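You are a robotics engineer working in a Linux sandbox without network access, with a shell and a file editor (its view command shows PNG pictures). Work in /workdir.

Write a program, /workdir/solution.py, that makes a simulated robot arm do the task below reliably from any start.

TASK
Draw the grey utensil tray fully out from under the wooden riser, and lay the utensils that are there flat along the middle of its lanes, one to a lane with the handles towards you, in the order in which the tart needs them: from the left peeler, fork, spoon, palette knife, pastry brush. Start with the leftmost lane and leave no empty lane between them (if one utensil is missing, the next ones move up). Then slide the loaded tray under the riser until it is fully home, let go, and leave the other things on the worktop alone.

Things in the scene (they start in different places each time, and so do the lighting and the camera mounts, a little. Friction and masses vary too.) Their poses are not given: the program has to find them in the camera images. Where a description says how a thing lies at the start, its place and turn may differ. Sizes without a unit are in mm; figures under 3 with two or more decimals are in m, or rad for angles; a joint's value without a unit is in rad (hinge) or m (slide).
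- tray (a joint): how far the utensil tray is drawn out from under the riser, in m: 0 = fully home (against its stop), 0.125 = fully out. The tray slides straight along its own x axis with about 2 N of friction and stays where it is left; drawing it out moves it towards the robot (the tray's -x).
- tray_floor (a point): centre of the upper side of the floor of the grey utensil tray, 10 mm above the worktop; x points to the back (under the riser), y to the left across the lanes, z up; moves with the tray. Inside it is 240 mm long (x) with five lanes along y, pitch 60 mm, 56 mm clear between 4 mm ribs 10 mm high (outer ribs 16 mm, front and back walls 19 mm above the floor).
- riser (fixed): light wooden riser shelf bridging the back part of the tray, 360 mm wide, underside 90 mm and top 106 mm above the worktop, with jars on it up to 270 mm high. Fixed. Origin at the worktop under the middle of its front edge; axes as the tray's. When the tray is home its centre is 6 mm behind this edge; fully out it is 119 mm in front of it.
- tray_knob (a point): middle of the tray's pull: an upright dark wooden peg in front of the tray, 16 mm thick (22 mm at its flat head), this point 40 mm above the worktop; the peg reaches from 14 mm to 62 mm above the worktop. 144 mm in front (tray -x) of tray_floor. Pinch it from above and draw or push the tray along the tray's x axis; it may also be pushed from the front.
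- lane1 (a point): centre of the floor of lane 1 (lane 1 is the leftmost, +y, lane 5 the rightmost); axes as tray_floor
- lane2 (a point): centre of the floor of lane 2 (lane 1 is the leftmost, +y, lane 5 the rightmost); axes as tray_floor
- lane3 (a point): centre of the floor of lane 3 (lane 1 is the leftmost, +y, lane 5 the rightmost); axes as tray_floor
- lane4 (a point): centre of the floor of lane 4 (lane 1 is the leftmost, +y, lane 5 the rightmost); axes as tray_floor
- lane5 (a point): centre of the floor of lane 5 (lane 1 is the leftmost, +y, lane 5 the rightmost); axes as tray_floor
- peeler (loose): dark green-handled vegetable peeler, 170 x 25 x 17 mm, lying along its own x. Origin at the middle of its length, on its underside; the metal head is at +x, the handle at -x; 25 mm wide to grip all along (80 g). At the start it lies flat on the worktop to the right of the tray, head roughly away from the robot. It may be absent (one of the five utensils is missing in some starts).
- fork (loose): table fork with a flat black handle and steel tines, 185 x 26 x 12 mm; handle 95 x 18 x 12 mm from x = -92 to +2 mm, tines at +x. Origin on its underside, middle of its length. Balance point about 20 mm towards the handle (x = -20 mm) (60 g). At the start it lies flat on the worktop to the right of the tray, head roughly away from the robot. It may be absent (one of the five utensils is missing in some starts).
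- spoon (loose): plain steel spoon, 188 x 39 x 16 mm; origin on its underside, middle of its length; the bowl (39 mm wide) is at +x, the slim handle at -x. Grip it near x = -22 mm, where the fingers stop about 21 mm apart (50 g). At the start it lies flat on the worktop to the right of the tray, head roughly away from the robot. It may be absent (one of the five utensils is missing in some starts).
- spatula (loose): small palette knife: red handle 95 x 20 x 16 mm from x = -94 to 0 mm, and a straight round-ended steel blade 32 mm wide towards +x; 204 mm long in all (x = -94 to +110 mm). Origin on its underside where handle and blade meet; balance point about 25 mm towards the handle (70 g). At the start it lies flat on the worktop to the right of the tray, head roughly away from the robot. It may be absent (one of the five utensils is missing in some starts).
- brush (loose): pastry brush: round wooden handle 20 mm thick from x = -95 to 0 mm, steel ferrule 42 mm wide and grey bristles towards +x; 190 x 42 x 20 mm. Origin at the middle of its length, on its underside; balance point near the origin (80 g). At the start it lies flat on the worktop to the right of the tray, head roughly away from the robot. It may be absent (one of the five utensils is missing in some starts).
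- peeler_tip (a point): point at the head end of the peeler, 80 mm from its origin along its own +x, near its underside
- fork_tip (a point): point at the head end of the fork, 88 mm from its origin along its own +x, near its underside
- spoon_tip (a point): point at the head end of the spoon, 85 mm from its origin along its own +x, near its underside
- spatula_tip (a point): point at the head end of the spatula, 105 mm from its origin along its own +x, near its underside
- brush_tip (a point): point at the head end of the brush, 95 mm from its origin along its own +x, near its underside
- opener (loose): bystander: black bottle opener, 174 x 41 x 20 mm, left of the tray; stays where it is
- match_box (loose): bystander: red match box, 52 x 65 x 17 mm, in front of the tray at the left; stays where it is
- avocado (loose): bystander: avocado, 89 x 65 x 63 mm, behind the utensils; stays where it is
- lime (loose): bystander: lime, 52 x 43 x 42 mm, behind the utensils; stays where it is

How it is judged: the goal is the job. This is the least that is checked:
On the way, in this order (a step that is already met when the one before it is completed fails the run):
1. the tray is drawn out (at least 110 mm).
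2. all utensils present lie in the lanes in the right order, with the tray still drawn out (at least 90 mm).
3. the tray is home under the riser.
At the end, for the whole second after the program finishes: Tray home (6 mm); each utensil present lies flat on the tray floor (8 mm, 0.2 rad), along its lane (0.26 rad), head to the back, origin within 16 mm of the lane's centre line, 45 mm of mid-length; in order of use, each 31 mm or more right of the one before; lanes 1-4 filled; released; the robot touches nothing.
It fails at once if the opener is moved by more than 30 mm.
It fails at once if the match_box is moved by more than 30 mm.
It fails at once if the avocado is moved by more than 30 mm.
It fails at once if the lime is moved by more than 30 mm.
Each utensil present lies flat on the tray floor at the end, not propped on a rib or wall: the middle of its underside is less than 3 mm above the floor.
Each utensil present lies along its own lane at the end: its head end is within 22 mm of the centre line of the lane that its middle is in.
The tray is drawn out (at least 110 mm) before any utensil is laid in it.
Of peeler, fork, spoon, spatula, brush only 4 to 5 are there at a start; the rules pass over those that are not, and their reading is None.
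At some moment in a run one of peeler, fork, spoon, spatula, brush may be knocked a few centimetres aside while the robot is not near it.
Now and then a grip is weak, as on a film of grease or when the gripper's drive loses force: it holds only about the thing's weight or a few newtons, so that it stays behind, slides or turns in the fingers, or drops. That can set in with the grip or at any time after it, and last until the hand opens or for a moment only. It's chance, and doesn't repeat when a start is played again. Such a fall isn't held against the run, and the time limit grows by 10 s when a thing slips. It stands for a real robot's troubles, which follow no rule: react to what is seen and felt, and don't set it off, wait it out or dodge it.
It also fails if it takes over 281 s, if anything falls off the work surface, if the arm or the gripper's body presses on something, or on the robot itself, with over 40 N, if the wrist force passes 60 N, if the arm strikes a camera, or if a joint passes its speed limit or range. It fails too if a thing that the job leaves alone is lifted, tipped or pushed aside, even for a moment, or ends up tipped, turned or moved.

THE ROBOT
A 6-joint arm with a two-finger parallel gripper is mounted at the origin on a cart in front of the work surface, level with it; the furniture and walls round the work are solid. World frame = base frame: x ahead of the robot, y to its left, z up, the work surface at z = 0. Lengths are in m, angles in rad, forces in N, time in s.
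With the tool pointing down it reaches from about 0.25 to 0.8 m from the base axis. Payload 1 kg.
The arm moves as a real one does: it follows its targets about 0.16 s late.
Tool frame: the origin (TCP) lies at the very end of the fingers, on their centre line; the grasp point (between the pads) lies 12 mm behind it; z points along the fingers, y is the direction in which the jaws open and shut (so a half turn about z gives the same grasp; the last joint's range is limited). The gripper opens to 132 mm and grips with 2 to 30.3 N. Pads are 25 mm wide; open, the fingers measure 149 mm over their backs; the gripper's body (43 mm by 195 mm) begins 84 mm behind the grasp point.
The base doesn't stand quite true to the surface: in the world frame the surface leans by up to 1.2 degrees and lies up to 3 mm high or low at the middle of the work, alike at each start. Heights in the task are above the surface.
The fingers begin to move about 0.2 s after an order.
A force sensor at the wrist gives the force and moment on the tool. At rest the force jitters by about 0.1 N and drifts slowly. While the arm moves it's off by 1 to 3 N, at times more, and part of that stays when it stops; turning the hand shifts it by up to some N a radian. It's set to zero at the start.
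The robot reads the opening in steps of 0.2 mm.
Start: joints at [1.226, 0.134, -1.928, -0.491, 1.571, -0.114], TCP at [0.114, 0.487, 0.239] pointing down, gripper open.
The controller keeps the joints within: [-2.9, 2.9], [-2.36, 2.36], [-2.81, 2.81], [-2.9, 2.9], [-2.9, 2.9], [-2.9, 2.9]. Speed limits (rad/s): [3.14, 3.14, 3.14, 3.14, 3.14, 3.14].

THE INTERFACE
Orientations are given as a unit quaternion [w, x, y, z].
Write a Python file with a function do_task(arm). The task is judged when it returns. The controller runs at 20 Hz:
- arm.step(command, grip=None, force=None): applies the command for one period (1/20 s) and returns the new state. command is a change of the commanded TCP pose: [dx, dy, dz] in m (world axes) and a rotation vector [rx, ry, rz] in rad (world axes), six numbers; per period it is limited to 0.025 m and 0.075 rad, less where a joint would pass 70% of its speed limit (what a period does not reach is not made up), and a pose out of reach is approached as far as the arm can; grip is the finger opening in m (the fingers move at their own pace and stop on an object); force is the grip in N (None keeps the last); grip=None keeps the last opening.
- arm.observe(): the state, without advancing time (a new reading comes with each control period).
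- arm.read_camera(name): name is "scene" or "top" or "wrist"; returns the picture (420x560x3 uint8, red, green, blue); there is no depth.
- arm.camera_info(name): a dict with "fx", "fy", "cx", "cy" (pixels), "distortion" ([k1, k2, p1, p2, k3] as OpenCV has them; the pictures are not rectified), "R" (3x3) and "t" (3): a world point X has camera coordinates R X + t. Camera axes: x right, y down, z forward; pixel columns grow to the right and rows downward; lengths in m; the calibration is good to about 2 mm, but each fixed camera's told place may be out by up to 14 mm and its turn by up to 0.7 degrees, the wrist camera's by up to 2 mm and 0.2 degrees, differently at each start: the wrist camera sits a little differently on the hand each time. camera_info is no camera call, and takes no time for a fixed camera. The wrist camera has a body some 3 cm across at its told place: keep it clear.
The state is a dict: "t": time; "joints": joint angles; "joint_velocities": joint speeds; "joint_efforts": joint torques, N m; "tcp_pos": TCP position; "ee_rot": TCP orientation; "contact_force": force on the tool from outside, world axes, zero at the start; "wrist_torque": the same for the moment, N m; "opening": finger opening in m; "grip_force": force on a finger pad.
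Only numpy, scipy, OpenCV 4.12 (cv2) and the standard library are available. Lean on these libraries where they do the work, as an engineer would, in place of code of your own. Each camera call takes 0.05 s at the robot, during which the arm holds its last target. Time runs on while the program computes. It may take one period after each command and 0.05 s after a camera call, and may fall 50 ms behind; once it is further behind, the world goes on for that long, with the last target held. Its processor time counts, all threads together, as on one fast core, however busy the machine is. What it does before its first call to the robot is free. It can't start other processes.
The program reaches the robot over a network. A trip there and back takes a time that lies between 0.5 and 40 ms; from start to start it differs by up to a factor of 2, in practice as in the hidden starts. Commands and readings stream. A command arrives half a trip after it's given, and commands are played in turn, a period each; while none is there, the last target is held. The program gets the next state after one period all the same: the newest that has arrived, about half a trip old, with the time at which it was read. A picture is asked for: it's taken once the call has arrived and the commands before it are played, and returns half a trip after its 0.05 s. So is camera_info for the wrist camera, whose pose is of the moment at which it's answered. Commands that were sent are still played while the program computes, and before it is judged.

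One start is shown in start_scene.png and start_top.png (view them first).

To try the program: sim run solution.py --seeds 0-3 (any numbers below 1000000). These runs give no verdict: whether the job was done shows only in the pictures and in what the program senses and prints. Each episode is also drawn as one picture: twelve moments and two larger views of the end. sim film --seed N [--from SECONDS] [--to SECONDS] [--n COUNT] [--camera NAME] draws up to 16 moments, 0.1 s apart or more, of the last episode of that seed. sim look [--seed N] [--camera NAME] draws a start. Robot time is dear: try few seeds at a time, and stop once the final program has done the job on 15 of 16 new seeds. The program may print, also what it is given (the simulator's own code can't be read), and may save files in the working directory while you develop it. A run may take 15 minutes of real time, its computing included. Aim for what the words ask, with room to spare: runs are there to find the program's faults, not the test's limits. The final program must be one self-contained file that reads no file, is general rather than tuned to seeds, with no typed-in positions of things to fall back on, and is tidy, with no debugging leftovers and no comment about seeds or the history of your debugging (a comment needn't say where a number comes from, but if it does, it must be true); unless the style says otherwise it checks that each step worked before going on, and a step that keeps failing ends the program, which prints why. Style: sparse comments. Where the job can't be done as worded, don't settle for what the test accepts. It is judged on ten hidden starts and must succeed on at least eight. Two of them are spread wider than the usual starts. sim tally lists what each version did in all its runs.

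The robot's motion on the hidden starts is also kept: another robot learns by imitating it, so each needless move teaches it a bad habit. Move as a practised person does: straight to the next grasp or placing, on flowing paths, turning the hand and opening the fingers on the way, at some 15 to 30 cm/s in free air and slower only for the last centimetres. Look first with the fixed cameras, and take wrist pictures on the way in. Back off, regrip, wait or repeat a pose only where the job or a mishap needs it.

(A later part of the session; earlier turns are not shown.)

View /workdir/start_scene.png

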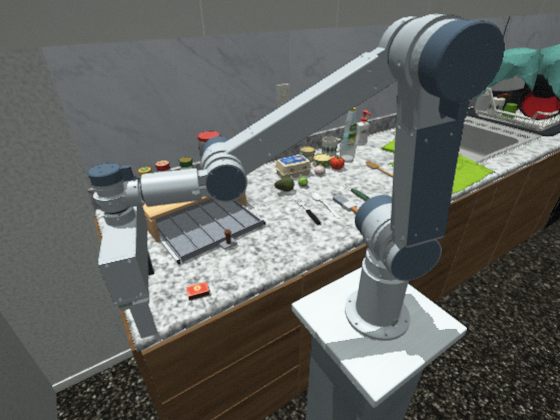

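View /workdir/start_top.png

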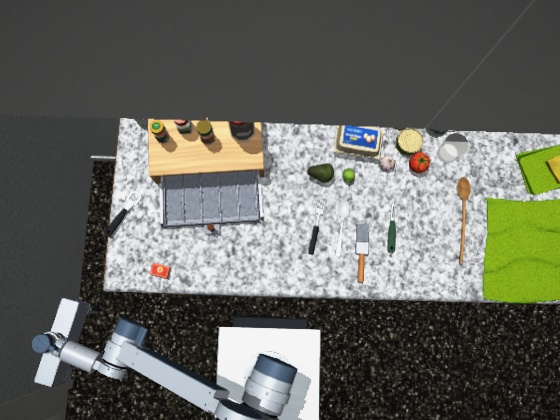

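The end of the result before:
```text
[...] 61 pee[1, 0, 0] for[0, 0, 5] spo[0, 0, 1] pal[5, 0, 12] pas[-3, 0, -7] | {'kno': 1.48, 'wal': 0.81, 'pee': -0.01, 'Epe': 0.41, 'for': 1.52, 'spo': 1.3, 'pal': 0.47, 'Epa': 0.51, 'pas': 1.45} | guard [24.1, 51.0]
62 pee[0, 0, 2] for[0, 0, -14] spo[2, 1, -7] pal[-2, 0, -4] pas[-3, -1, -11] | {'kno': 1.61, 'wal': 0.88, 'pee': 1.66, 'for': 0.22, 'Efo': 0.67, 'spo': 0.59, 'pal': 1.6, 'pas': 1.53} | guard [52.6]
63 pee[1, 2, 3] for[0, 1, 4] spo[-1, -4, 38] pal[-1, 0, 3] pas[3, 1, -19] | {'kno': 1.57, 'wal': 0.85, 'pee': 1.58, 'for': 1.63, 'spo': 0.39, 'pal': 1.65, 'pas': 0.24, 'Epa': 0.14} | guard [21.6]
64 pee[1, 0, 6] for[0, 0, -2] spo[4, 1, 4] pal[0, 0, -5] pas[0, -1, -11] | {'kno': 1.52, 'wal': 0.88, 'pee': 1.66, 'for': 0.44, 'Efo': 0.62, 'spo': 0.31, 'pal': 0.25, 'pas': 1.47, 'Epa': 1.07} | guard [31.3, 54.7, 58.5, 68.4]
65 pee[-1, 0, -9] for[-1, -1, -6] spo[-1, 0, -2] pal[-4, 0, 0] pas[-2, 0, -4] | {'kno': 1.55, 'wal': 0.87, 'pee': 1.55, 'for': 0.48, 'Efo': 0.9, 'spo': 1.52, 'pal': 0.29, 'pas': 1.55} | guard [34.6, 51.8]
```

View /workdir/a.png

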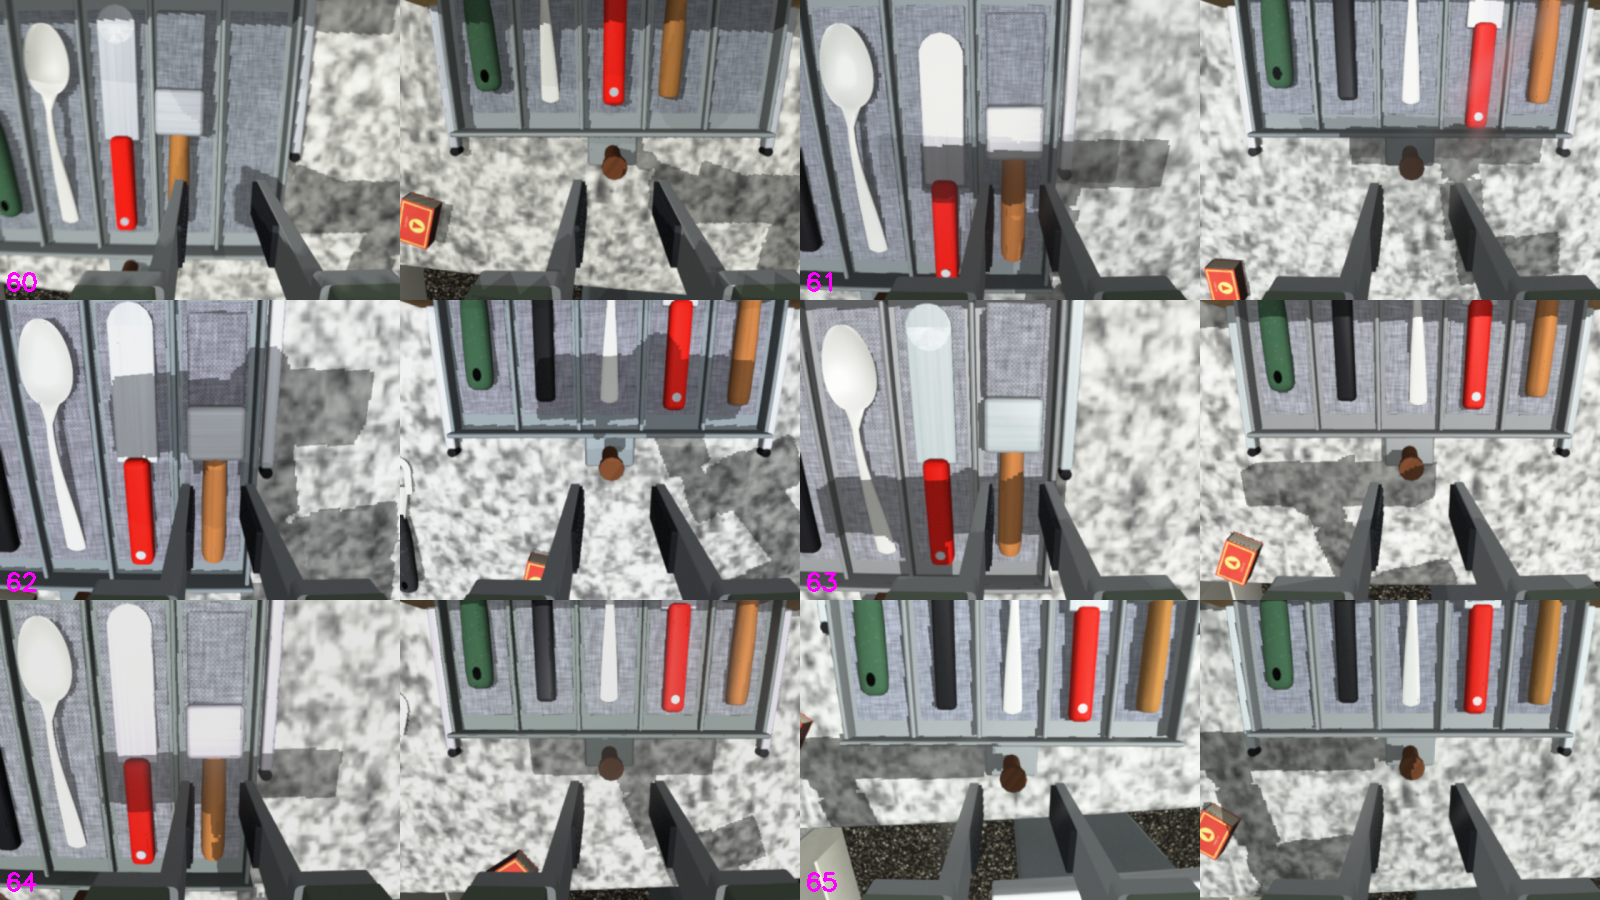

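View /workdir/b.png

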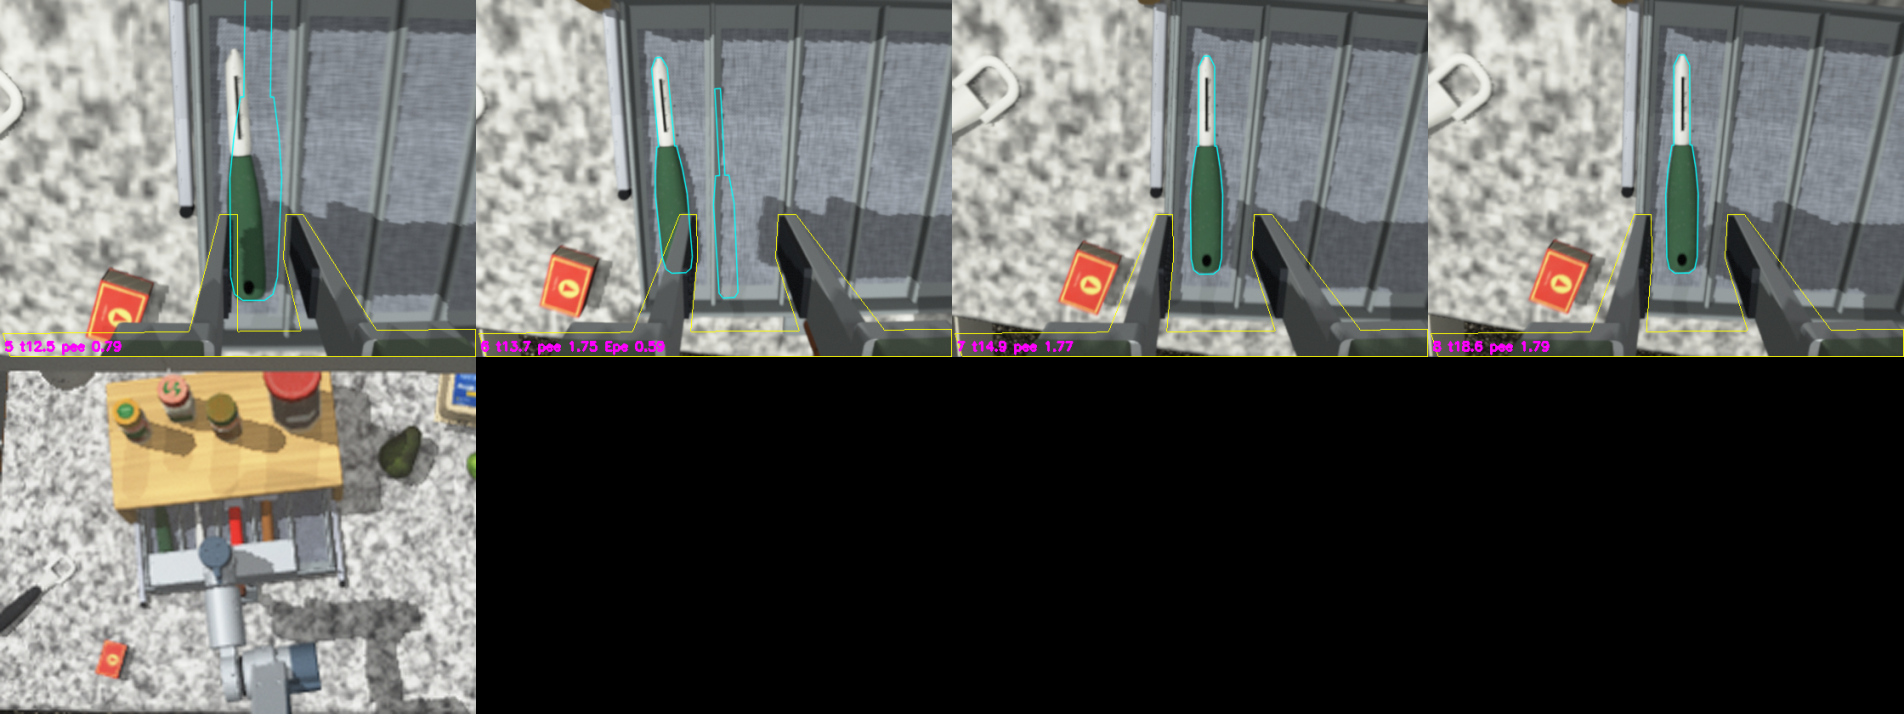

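```bash
cd /workdir; python3 an.py 61 p 47 76; sed -n '1,36p;300,2000p' solution.py
```

View /workdir/a.png

```text
"""Load the utensil tray: draw it out, lay the utensils in their lanes, slide it home.

Everything is worked out in the worktop's frame (the base frame with the worktop's lean
taken out). A flat pose is (x, y, yaw) and a hand pose is (x, y, z, yaw).
"""
from dataclasses import dataclass
from functools import lru_cache, partial
from itertools import product
from typing import Callable

import cv2
import numpy as np
from scipy.spatial.transform import Rotation

cv2.setNumThreads(1)

# The worktop in the base frame, measured by touch.
TOP_ORIGIN = np.array([0.0, 0.0, -0.0068])
TOP_LEAN = Rotation.from_rotvec([0.0025, -0.0132, 0.0])

PERIOD = 0.05
PICTURE_AGE = 0.053         # of a picture, against the state that comes with it
FAST, RISE, SINK, CREEP = 0.28, 0.17, 0.15, 0.012
TURN_RATE = 1.1
LEAN = 0.68                 # past the angle at which a utensil on its edge topples
GRIP_FORCE = 12.0
FINGER, PAD = 0.0085, 0.025
TIP_GAP = 0.002             # fingertips above what a utensil lies on
FEEL_Z, CARRY_Z, TRAVEL_Z, SEARCH_Z = 0.04, 0.08, 0.12, 0.15
EMPTY = 0.008               # the fingers shut further than this only on nothing
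TRIES = 5

TRAY_TRAVEL = 0.125
TRAY_HOME = 0.006           # tray centre behind the riser's edge
TRAY_FLOOR, RIB_TOP, OUTER_RIB_TOP = 0.010, 0.020, 0.026
TRAY_HALF = np.array([0.124, 0.158])
        b = (cell * (first[1] + np.arange(size[1]))).astype(np.float32)[:, None]
        x, y, c, s = map(float, (frame[0], frame[1], np.cos(frame[2]), np.sin(frame[2])))
        u, v = (m.astype(np.float32) for m in self.project(x + c * a - s * b, y + s * a + c * b, float(z)))
        patch = cv2.remap(self.image, u, v, cv2.INTER_LINEAR, borderMode=cv2.BORDER_REPLICATE)
        seen = cv2.erode(cv2.remap(self.usable, u, v, cv2.INTER_NEAREST), np.ones((3, 3)))
        return patch.astype(np.float32), seen > 0

    def match(self, shape, guess, reach, grid, floor=0.0):
        """Best (pose, score) of a shape within `reach` (x, y, yaw) of `guess`; a perfect score is 2."""
        cell, yaws = grid.cell, grid.yaws(reach[2])
        weights, starts = zip(*(template(shape, cell, yaw) for yaw in yaws))
        span = np.ceil(np.array(reach[:2]) / cell).astype(int)
        first = np.min(starts, axis=0)
        starts = starts - first
        ends = starts + [w.shape[1::-1] for w in weights] + 2 * span
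        patch, seen = self.rectify(guess, first - span, ends.max(0), floor + shape.height, cell)
        colour = shape.colour(cv2.cvtColor(patch, cv2.COLOR_RGB2HSV), cell)
        edges = edge_field(np.log(cv2.cvtColor(patch, cv2.COLOR_RGB2GRAY) + 15))
        maps = cv2.merge([layer * seen for layer in (colour, *edges)])
        scores = np.array([cv2.matchTemplate(maps[a[1]:b[1], a[0]:b[0]], w, cv2.TM_CCORR)
                           for w, a, b in zip(weights, starts, ends)])
        (k, row, column), exact = summit(scores)
        pose = shifted(guess, *((exact[:0:-1] - span) * cell), yaws[0] + exact[0] * grid.step)
        weight = np.maximum(weights[k][..., 0], 0) + np.hypot(weights[k][..., 1], weights[k][..., 2])
        under = seen[starts[k][1] + row:, starts[k][0] + column:][:weight.shape[0], :weight.shape[1]]
        return pose, float(scores[k, row, column] / max(weight[under].sum() / weight.sum(), 0.5))

    def best(self, shape, guess, reach, floor=0.0):
        """Like match, from rough to exact; a wide reach in yaw is searched sector by sector."""
        rough, exact = self.grids
        count = int(np.ceil(reach[2] / SECTOR / 2 - 0.5))
        pose, _ = max((self.match(shape, shifted(guess, yaw=2 * SECTOR * i),
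                                  (reach[0], reach[1], min(reach[2], SECTOR)), rough, floor)
                       for i in range(-count, count + 1)), key=lambda found: found[1])
        return self.match(shape, pose, (1.5 * rough.cell, 1.5 * rough.cell, min(reach[2], rough.step)), exact, floor)

    def find(self, shape, guess, reach, floor=0.0):
        """The pose of a shape near `guess`, or None if it isn't seen there."""
        pose, score = self.best(shape, guess, reach, floor)
        return pose if score > shape.sure else None

    def recognise(self, item, guess, reach, floor):
        """A utensil's (pose, score, whether it stands on its edge)."""
        pose, score = self.best(item.shape, guess, reach, floor)
        if item.edgewise and score < 1.5:
            edge_pose, edge_score = self.best(item.edgewise, pose, (0.015, 0.012, 0.12), floor)
            if edge_score > max(score - 0.08, 1.1):
                return edge_pose, edge_score, True
        return pose, score, False

    def is_bare(self, pose, half):
        """Whether a rectangle shows nothing but worktop: no colour and no large dark patch."""
        count = np.ceil(np.array(half) / COARSE.cell).astype(int)
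        patch, seen = self.rectify(pose, -count, 2 * count, 0.0, COARSE.cell)
        hsv = cv2.cvtColor(cv2.blur(patch, (3, 3)), cv2.COLOR_RGB2HSV)
        return seen.all() and hsv[..., 1].max() < 0.25 and hsv[..., 2].min() > 0.3 * np.median(hsv[..., 2])


def camera_pose(info):
    lean = TOP_LEAN.as_matrix()
    return lean.T @ info["R"].T, lean.T @ (-info["R"].T @ info["t"] - TOP_ORIGIN)


# ---------------------------------------------------------------- moving the hand

def tool_frame(state):
    """Rotation and position of the tool in the worktop's frame."""
    rotation = Rotation.from_quat(state["ee_rot"], scalar_first=True)
    return (TOP_LEAN.inv() * rotation).as_matrix(), TOP_LEAN.inv().apply(state["tcp_pos"] - TOP_ORIGIN)


def hand_pose(rotation, position):
    return np.append(position, np.arctan2(rotation[1, 0], rotation[0, 0]))


@dataclass
class Stroke:
    """A straight move that speeds up over `ease` s and starts to slow down after `run` s."""
    change: np.ndarray
    start: float
    run: float
    ease: float

    @property
    def slows(self):
        return self.start + self.run

    @property
    def end(self):
        return self.slows + self.ease

    def done_by(self, time):
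        def covered(t):
            early = min(max(t, 0), self.ease)
            return early / 2 - self.ease / (2 * np.pi) * np.sin(np.pi * early / self.ease) + max(t - self.ease, 0)
        t = time - self.start
        return self.change * (covered(t) - covered(t - self.run)) / self.run


class Hand:
    """Plays strokes that overlap in time, so that the corners between them are rounded."""

    def __init__(self, arm):
        self.arm = arm
        self.state = arm.observe()
        self.clock = self.roll = 0.0
        self.order = None
        self.reset()
        self.resync()
        self.lens = arm.camera_info("wrist")
        (camera, lens_at), (tool, tcp) = camera_pose(self.lens), tool_frame(arm.observe())
        self.lens_turn, self.lens_at = tool.T @ camera, tool.T @ (lens_at - tcp)

    @property
    def pose(self):
        return hand_pose(*tool_frame(self.state))

    @property
    def force(self):
        return self.state["contact_force"]

    @property
    def opening(self):
        return self.state["opening"]

    @property
    def touching(self):
        return self.opening > EMPTY and self.state["grip_force"] > 0.1

    @property
    def target(self):
        return self.base + sum(stroke.done_by(self.clock) for stroke in self.strokes)

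    @property
    def goal(self):
        return self.base + sum(stroke.change for stroke in self.strokes)

    @property
    def end(self):
        return max((stroke.end for stroke in self.strokes), default=self.clock)

    def resync(self):
        self.sent = self.state["tcp_pos"], Rotation.from_quat(self.state["ee_rot"], scalar_first=True)

    def reset(self):
        """Drop all strokes and stay where the hand really is, which lets off any push."""
        self.base, self.strokes = self.pose, []

    def brake(self):
        self.base, self.strokes = self.target, []

    def move(self, goal, speed, ease=0.35, start=None):
        """Queue a stroke to `goal`; by default it sets in as the one before starts to slow down."""
        change = goal - self.goal
        change[3] = wrap(goal[3] - bearing(goal)) + bearing(goal) - self.goal[3]
        run = max(np.linalg.norm(change[:3]) / speed, abs(change[3]) / TURN_RATE, 0.02)
        if run < ease:
            run = ease = np.sqrt(run * ease)
        if start is None:
            start = self.strokes[-1].slows if self.strokes else self.clock
        self.strokes.append(Stroke(change, max(start, self.clock), run, ease))
        return self.strokes[-1]

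    def move_z(self, z, speed, **timing):
        return self.move(above(flat(self.goal), z), speed, **timing)

    def grip(self, opening):
        self.order = float(opening)

    def step(self):
        self.clock += PERIOD
        target = self.target
        position = TOP_LEAN.apply(target[:3]) + TOP_ORIGIN
        rotation = TOP_LEAN * Rotation.from_euler("ZX", [target[3], np.pi + self.roll])
        command = np.append(position - self.sent[0], (rotation * self.sent[1].inv()).as_rotvec())
        self.sent = position, rotation
        self.state = self.arm.step(command, grip=self.order, force=GRIP_FORCE)
        self.base = self.base + sum(s.change for s in self.strokes if s.end <= self.clock)
        self.strokes = [s for s in self.strokes if s.end > self.clock]

    def play(self, until=None, stop=lambda: False):
        """Play on to the given time or to the last stroke's end; True if `stop` cut that short."""
        until = self.end if until is None else until
        while self.clock < until - PERIOD / 2:
            self.step()
            if stop():
                return True
        return False

    def wait(self, seconds, stop=lambda: False):
        return self.play(self.clock + seconds, stop)

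    def lower(self, limit, until=None, stop=lambda: False):
        """Play the queued descent, and stop short if the hand is pushed up; True if it was."""
        level = self.force[2]

        def pushed():
            return self.force[2] - level > limit

        if self.play(until or self.end + PERIOD, lambda: pushed() or stop()) and pushed():
            self.reset()
            self.base[2] += 0.0005
            return True
        return False

    def lean(self, roll):
        """Roll the hand about its fingertips, its top to the right, while the strokes play on."""
        for self.roll in self.roll + (roll - self.roll) * np.sin(np.linspace(0, np.pi / 2, 18)) ** 2:
            self.step()

    def close(self):
        """Shut the fingers and return the opening at which they stop."""
        self.grip(0.0)
        self.wait(0.25)
        for _ in range(20):
            before = self.opening
            self.step()
            if abs(self.opening - before) < 0.0005:
                break
        return self.opening

    def look(self):
        """A wrist picture with the gripper itself masked out, and the hand's pose at that moment."""
        before = self.arm.observe()
        image = self.arm.read_camera("wrist")
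        self.state = self.arm.observe()
        share = min(PICTURE_AGE / max(self.state["t"] - before["t"], PERIOD), 1.0)
        tool, tcp = (share * a + (1 - share) * b for a, b in zip(tool_frame(before), tool_frame(self.state)))
        view = View(image, self.lens, tool @ self.lens_turn, tcp + tool @ self.lens_at, (MEDIUM, FINE))
        inner = self.opening / 2
        for side in (-1, 1):
            tip = lifted(box(-0.013, 0.013, side * inner, side * (inner + 0.009)), 0.0)
            root = lifted(box(-0.015, 0.015, side * inner, side * (inner + 0.013)), -0.09)
            view.hide(np.vstack([tip, root]) @ tool.T + tcp)
        view.hide(lifted(box(-0.021, 0.021, -0.07, 0.07), -0.094) @ tool.T + tcp)
        return view, hand_pose(tool, tcp)


# ---------------------------------------------------------------- the job

class Job:
    def __init__(self, arm):
        self.arm = arm
        self.hand = Hand(arm)
        self.top_lens = arm.camera_info("top")
        self.top_error = np.zeros(3)
        self.registered = False
        self.poses = {}         # of the utensils that are there
        self.laid = set()
        self.riser = self.tray = self.first_view = None

    def run(self):
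        self.survey()
        for item in sorted(filter(self.blocks_tray, self.poses), key=lambda u: self.poses[u][1]):
            self.transfer(item, self.free_spot)
        self.align_tray(self.come_over(self.knob(), KNOB_OPENING, KNOB_LOOK_Z))
        self.slide_tray(TRAY_TRAVEL)
        for _ in range(TRIES):
            for item in ORDER:
                if item in self.poses and item not in self.laid:
                    self.transfer(item, self.lane_pose)
                    self.laid.add(item)
            if self.check_lanes(self.come_to_knob()):
                if self.check_lanes(self.slide_tray(0.0)):
                    return
                self.come_to_knob()
                self.slide_tray(TRAY_TRAVEL)
        raise Failure("the utensils don't stay in their lanes")

    # ---- what is where

    def overhead(self):
        """A picture from the top camera, with the arm masked out."""
        image = self.arm.read_camera("top")
        rotation, position = camera_pose(self.top_lens)
        view = View(image, self.top_lens, rotation, position + self.top_error, (COARSE, MEDIUM))
        hand = self.hand.pose
        wrist = to_world(flat(hand), box(-0.06, 0.06, -0.06, 0.06))
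        view.hide(lifted(box(-0.1, 0.1, -0.1, 0.1), 0.5), lifted(wrist, hand[2] + 0.3))
        view.hide(lifted(to_world(flat(hand), box(-0.025, 0.025, -0.1, 0.1)), hand[2] + 0.14))
        return view

    def survey(self):
        view = self.first_view = self.overhead()
        self.riser = view.find(RISER, np.array([0.62, 0.18, 0.0]), (0.16, 0.22, 0.36))
        if self.riser is None:
            raise Failure("the riser isn't to be seen")
        knob = view.find(KNOB, shifted(self.riser, KNOB_X - 0.05), (0.08, 0.015, 0))
        if knob is None:
            raise Failure("the tray's knob isn't to be seen")
        self.tray = shifted(knob, -KNOB_X)
        view.hide(lifted(to_world(self.tray, box(-0.13, 0.2, -0.168, 0.168)), 0.02))
        found = {item: self.scan_worktop(view, item) for item in ORDER if item is not SPOON}
        # The clearest go first, so that none is taken for another as well.
        for item in [*sorted(found, key=lambda u: -found[u][1]), SPOON]:
            self.hide_others(view, item)
            if item is SPOON:
                pose, score = self.scan_worktop(view, item)
                there = score > item.shape.sure or len(self.poses) < len(ORDER) - 1
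            else:
                pose, score = view.best(item.shape, found[item][0], (0.003, 0.003, 0.06))
                there = score > item.shape.sure + 0.15
            if there:
                self.poses[item] = pose
        if len(self.poses) < len(ORDER) - 1:
            raise Failure("fewer than four utensils are to be seen")

    def scan_worktop(self, view, item):
< truncated lines 345-492 >
...n to `pose`, with the correction sideways done before the last 3 cm."""
        hand = self.hand
        aside = hand.move(above(pose, hand.goal[2]), SINK, start=hand.clock)
        hand.move_z(z, 0.12, start=aside.end - 0.25 - max(hand.goal[2] - z - 0.03, 0) / 0.12)

    def feel_down(self, pose, z):
        """Creep down to `z`, or as far as nothing is in the way."""
        self.home_in(pose, FEEL_Z)
        self.hand.move_z(z, CREEP, ease=0.2, start=self.hand.end - 0.15)
        self.hand.lower(4.0)

    def sight(self, item):
        """Bring the hand over a utensil and fix its pose with the wrist camera; True if it is on edge."""
        for _ in range(TRIES):
            expected = self.poses[item]
            if abs(wrap(expected[2] - bearing(expected))) > 2.8:
                raise Failure(f"the {item.name} has spun round further than the wrist can turn")
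            grip_x, opening, _ = self.plan_grip(item)
            floor = self.floor_at(expected)
            grip = shifted(expected, grip_x)
            look_z = KNOB_LOOK_Z if np.linalg.norm((grip - self.knob())[:2]) < 0.06 else floor + 0.045
            view = self.come_over(grip, max(opening, 0.04), look_z)
            if self.registered:
                self.hide_others(view, item)
            pose, score, on_edge = view.recognise(item, expected, (0.018, 0.018, 0.12), floor)
            if score < 1.25:
                wider = view.recognise(item, expected, (0.06, 0.08, SECTOR), floor)
                if wider[1] > score + 0.05:
                    pose, score, on_edge = wider
            if score < item.shape.sure:
                self.poses[item] = self.search(item)
                continue
            if not self.registered:
                self.register(pose, expected)
            self.poses[item] = pose
            off = relative(pose, expected)
            if np.hypot(*off[:2]) < (0.012 if on_edge else 0.035) and abs(off[2]) < 0.3:
                return on_edge
        raise Failure(f"the wrist camera can't get a fix on the {item.name}")

    def at_outer_rib(self, polygon):
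        return np.abs(to_local(self.tray, polygon)[:, 1]).max() > INNER_HALF

    def is_cornered(self, item):
        """Whether a utensil lies in an outer lane with no room for a finger beside the tall rib."""
        grip_x, opening, _ = self.plan_grip(item)
        grip = shifted(self.poses[item], grip_x)
        axis = to_world(self.poses[item], np.array([[-0.09, 0.0], [0.09, 0.0]]))
        lanes = np.round(to_local(self.tray, axis)[:, 1] / LANE_PITCH)
        in_lane = self.floor_at(grip) and lanes[0] == lanes[1] and not self.at_outer_rib(axis)
        return in_lane and self.at_outer_rib(self.jaws(grip, opening))

    def draw_clear(self, item):
        """Press lightly on a cornered utensil and draw it to the middle of the lane that it is in."""
        hand = self.hand
        spot = shifted(self.poses[item], item.grip_x)
        y = relative(spot, self.tray)[1]
        way = LANE_PITCH * round(y / LANE_PITCH) - y
        spot = shifted(spot, 0.0, 0.003 * np.sign(way))
        free = hand.force[2]

        def pressing():
            push = hand.force[2] - free
            hand.base[2] += np.clip(1.5e-5 * (push - 5), -1e-4, 3e-4)
            return push > 3

        hand.grip(0.0)
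        self.feel_down(spot, TRAY_FLOOR + 0.008)
        hand.base[2] -= 0.001
        hand.wait(0.2)
        hand.wait(1.5, pressing)
        hand.move(above(shifted(spot, 0.0, way), hand.goal[2]), 0.025, ease=0.2)
        hand.play(hand.end + 0.2, lambda: pressing() and abs(hand.force[1]) > 15)
        hand.brake()
        hand.play(hand.move_z(TRAVEL_Z, RISE).slows)
        self.poses[item] = shifted(self.poses[item], 0.0, way)

    def pick(self, item, on_edge, misses):
        """Take hold of a sighted utensil; returns the grip's x along it and whether it was felt for."""
        hand = self.hand
        grip_x, opening, room = self.plan_grip(item)
        grip = shifted(self.poses[item], grip_x)
        floor = self.floor_at(grip)
        by_feel = room < 0.004 or floor > 0 or on_edge
        hand.grip(opening)
        if floor and (room < 0.001 or misses % 2):
            # A rib is in the fingers' way, so they take what stands out above it.
            rib = OUTER_RIB_TOP if self.at_outer_rib(self.jaws(grip, opening)) else RIB_TOP
            self.feel_down(grip, rib + 0.0005 * (misses - 1))
        elif by_feel:
            self.feel_down(grip, floor + (0.007 if on_edge else TIP_GAP))
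        else:
            self.home_in(grip, floor + TIP_GAP)
            hand.lower(7.0)
        held = EMPTY < hand.close() < item.width + 0.0035
        return grip_x if held else None, by_feel

    def has_lost(self, item, grip_x):
        """Whether the hand is empty; until it is, this keeps the utensil's pose up to date."""
        hand = self.hand
        if hand.opening < EMPTY:
            hand.brake()
            return True
        if hand.touching:
            self.poses[item] = shifted(flat(hand.pose), -grip_x)
        return False

    def carry(self, item, grip_x, target, lost):
        """Take the held utensil to just above `target`; True if it touches down early."""
        hand = self.hand
        floor = self.floor_at(target)
        start = hand.move_z(CARRY_Z, RISE, ease=0.45).start + 0.33
        offset = relative(self.poses[item], self.tray)
        if floor and offset[0] > 0.003 and offset[1] < -TRAY_HALF[1]:
            # Keep the head clear of the riser's front corner.
            corner = shifted(self.tray, grip_x - 0.012, max(offset[1], -RISER_HALF - 0.07))
            start = hand.move(above(corner, CARRY_Z), FAST, ease=0.5, start=start).slows
        across = hand.move(above(shifted(target, grip_x), CARRY_Z), FAST, ease=0.5, start=start)
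        down = hand.move_z(floor + 0.03, SINK, start=max(across.slows, start + 0.3) + 0.05)
        return not hand.play(down.start, lost) and hand.lower(7.0, down.slows + 0.15, lost)

    def set_down(self, item, grip_x, target, by_feel, lost):
        hand = self.hand
        in_hand = self.sight_in_hand(item, grip_x)
        place = shifted(target, grip_x) if in_hand is None else shifted(target, *in_hand)
        aside = hand.move(above(place, hand.goal[2]), SINK, start=hand.clock)
        speed = CREEP if by_feel or in_hand is None else 0.05
        hand.move_z(self.floor_at(target) + TIP_GAP + 0.0005, speed, ease=0.3, start=aside.end - 0.25)
        hand.lower(7.0, stop=lost)

    def lay_over(self, item, grip_x, target):
        """Topple a utensil that is held on edge: to the right, as a fall on the way left rolls it left."""
        hand = self.hand
        spot = shifted(target, grip_x, 0.8 * item.shape.outline[:, 1].max())
        hand.move(above(spot, hand.goal[2]), SINK)
        hand.lean(LEAN)
        hand.wait(0.2)
        hand.move_z(self.floor_at(target) + 0.013, CREEP, ease=0.2)
        hand.lower(3.0)
        hand.grip(hand.opening + 0.008)
        hand.wait(0.4)
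        out = hand.move(above(shifted(spot, 0.0, -0.06 * np.sin(LEAN)), hand.goal[2] + 0.06 * np.cos(LEAN)), 0.07)
        hand.play(out.slows)
        hand.move_z(TRAVEL_Z, RISE)
        hand.lean(0.0)
        self.poses[item] = target

    def sight_in_hand(self, item, grip_x):
        """Where the hand now is on the held utensil, as (x, y, yaw); None if it doesn't hang level."""
        view, here = self.hand.look()
        expected, floor = shifted(flat(here), -grip_x), here[2] - TIP_GAP
        # The pads square up a straight handle; only the tapering spoon can sit askew.
        askew = item is SPOON
        pose, score = view.best(item.shape, expected, (0.04, 0.004, 0.15 * askew), floor)
        if score < item.shape.sure:
            return None
        if score < view.match(item.shape, expected, (0.002, 0.002, 0.01), FINE, floor)[1] + 0.1:
            return grip_x, 0.0, 0.0
        x, _, yaw = relative(flat(here), pose)
        return x, 0.0, yaw

    def let_go(self, opening, but=None):
        """Open the fingers, using the moment for a look from above, and start upwards."""
        hand = self.hand
        held = hand.opening
        hand.grip(opening)
        hand.step()
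        self.refresh(but)
        hand.wait(1.0, lambda: hand.opening > min(held + 0.003, opening - 0.002))
        return hand.move_z(TRAVEL_Z, RISE)

    def transfer(self, item, destination):
        """Move a utensil to the pose that `destination` gives for it, and see that it lies there."""
        misses = 0
        for _ in range(2 * TRIES):
            on_edge = self.sight(item)
            target = destination(item)
            if not on_edge and self.lies_well(item, target):
                return
            if self.is_cornered(item) and not on_edge:
                self.draw_clear(item)
                continue
            grip_x, by_feel = self.pick(item, on_edge, misses)
            if grip_x is None:
                print(f"missed the {item.name}")
                misses += 1
                self.let_go(max(self.hand.opening + 0.006, item.width + 0.01), item)
            elif self.deliver(item, grip_x, target, by_feel, on_edge):
                return
        raise Failure(f"the {item.name} can't be laid down properly")

    def deliver(self, item, grip_x, target, by_feel, on_edge):
        """Carry the held utensil to `target` and let go; True if it is then seen to lie well."""
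        hand, lost = self.hand, partial(self.has_lost, item, grip_x)
        by_feel |= self.carry(item, grip_x, target, lost)
        if on_edge and not lost():
            print(f"the {item.name} stood on its edge")
            self.lay_over(item, grip_x, target)
            return False
        if not lost():
            self.set_down(item, grip_x, target, by_feel, lost)
        if lost():
            print(f"lost hold of the {item.name}")
            return False
        hand.play(self.let_go(hand.opening + 0.01, item).start + 0.6)
        pose, score, on_edge = hand.look()[0].recognise(item, target, (0.024, 0.015, 0.15), self.floor_at(target))
        self.poses[item] = pose
        if score > item.shape.sure and not on_edge and self.lies_well(item, target):
            return True
        print(f"the {item.name} doesn't lie right")
        return False

    def check_lanes(self, view):
        """Whether every handle is still on the line where it was laid."""
        for item in list(self.laid):
            _, score = view.match(item.shape, self.poses[item], (0.03, 0.004, 0.03), MEDIUM, TRAY_FLOOR)
            if score < 0.85:
                print(f"the {item.name} has left its lane")
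                self.laid.remove(item)
        return len(self.laid) == len(self.poses)

    # ---- handling the tray

    def knob(self):
        return shifted(self.tray, KNOB_X)

    def sight_knob(self, view, reach):
        knob = view.find(KNOB, self.knob(), reach)
        if knob is None:
            raise Failure("the wrist camera doesn't see the tray's knob")
        return knob

    def follow_tray(self, x, y=0.0):
        """Move the tray's pose along its own axes, and with it all that lies in it."""
        moved = shifted(self.tray, x, y)
        for item in self.laid:
            self.poses[item] = self.poses[item] + moved - self.tray
        self.tray = moved

    def align_tray(self, view):
        """Fix the poses of tray and riser from the first close look at knob and front wall."""
        knob = self.sight_knob(view, (0.045, 0.045, 0))
        self.register(knob, self.knob())
        drawn = TRAY_HOME - relative(self.tray, self.riser)[0]
        wall, score = view.match(FRONT_WALL, self.tray, (0.004, 0, 0.04), FINE)
        if score > FRONT_WALL.sure:
            self.tray = shifted(np.append(knob[:2], wall[2]), -KNOB_X)
        self.riser = shifted(self.tray, drawn - TRAY_HOME)

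    def come_to_knob(self):
        view = self.come_over(self.knob(), KNOB_OPENING, KNOB_LOOK_Z)
        self.follow_tray(relative(self.sight_knob(view, (TRAY_TRAVEL, 0.01, 0)), self.knob())[0])
        return view

    def slide_tray(self, drawn):
        """Pinch the sighted knob and run the tray against a stop; returns the picture that confirms it."""
        hand = self.hand
        for _ in range(TRIES):
            self.home_in(self.knob(), KNOB_GRIP_Z)
            hand.lower(7.0)
            free = hand.force
            stopped = hand.close() > EMPTY and self.run_to_stop(drawn, free)
            up = self.let_go(KNOB_OPENING)
            if stopped:
                hand.play(up.start + 0.5 if drawn else up.end + 0.15)
                view, _ = hand.look()
                x, y, _ = relative(self.sight_knob(view, (0.03, 0.01, 0)), self.knob())
                self.follow_tray(x)
                # Sideways the pinch is the truth; what the camera sees otherwise is its mount's error.
                hand.lens_at[1] += np.clip(y, -0.003, 0.003)
                if abs(relative(self.tray, self.tray_at(drawn))[0]) < (0.012 if drawn else 0.004):
                    self.riser = shifted(self.tray, drawn - TRAY_HOME)
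                    return view
            print("the tray didn't reach its stop")
            self.come_to_knob()
        raise Failure("the tray won't run to its stop")

    def run_to_stop(self, drawn, free):
        """Slide the pinched tray, yielding to its rails; True once the stop is felt."""
        hand = self.hand
        along = np.append(turn(self.tray[2])[:, 0], 0) * (-1 if drawn else 1)
        way = (self.tray_at(drawn) - self.tray) @ along
        doubt = 0.007 if drawn else 0.004
        start = hand.goal
        swift = hand.move(start + np.append(along * max(way - doubt, 0), 0), 0.18)
        hand.move(start + np.append(along * (way + doubt + 0.009), 0), 0.025, ease=0.2, start=swift.end - 0.2)
        pinch = hand.opening
        while hand.strokes and hand.opening > 0.6 * pinch:
            if hand.touching:
                self.follow_tray(*to_local(self.knob(), hand.pose[:2]))
            hand.step()
            force = hand.force - free
            across = force - (force @ along) * along
            hand.base[:3] += np.clip(1.5e-5 * (across - np.clip(across, -1, 1)), -3e-4, 3e-4)
            near = (hand.pose - start)[:3] @ along > way - 2 * doubt
            if -force @ along > (8.0 if near else 16.0):
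                hand.reset()
                return near
        hand.brake()
        return False


def prepare_templates():
    for item in ORDER:
        for grid, reach in ((COARSE, SECTOR), (MEDIUM, SECTOR), (FINE, MEDIUM.step)):
            for yaw in grid.yaws(reach):
                template(item.shape, grid.cell, yaw)
    for shape, grid, reach in ((RISER, COARSE, 0.36), (RISER, MEDIUM, 0.06), (FRONT_WALL, FINE, 0.04)):
        for yaw in grid.yaws(reach):
            template(shape, grid.cell, yaw)


def do_task(arm):
    prepare_templates()
    try:
        Job(arm).run()
    except Failure as reason:
        print(f"stopped: {reason}")
```

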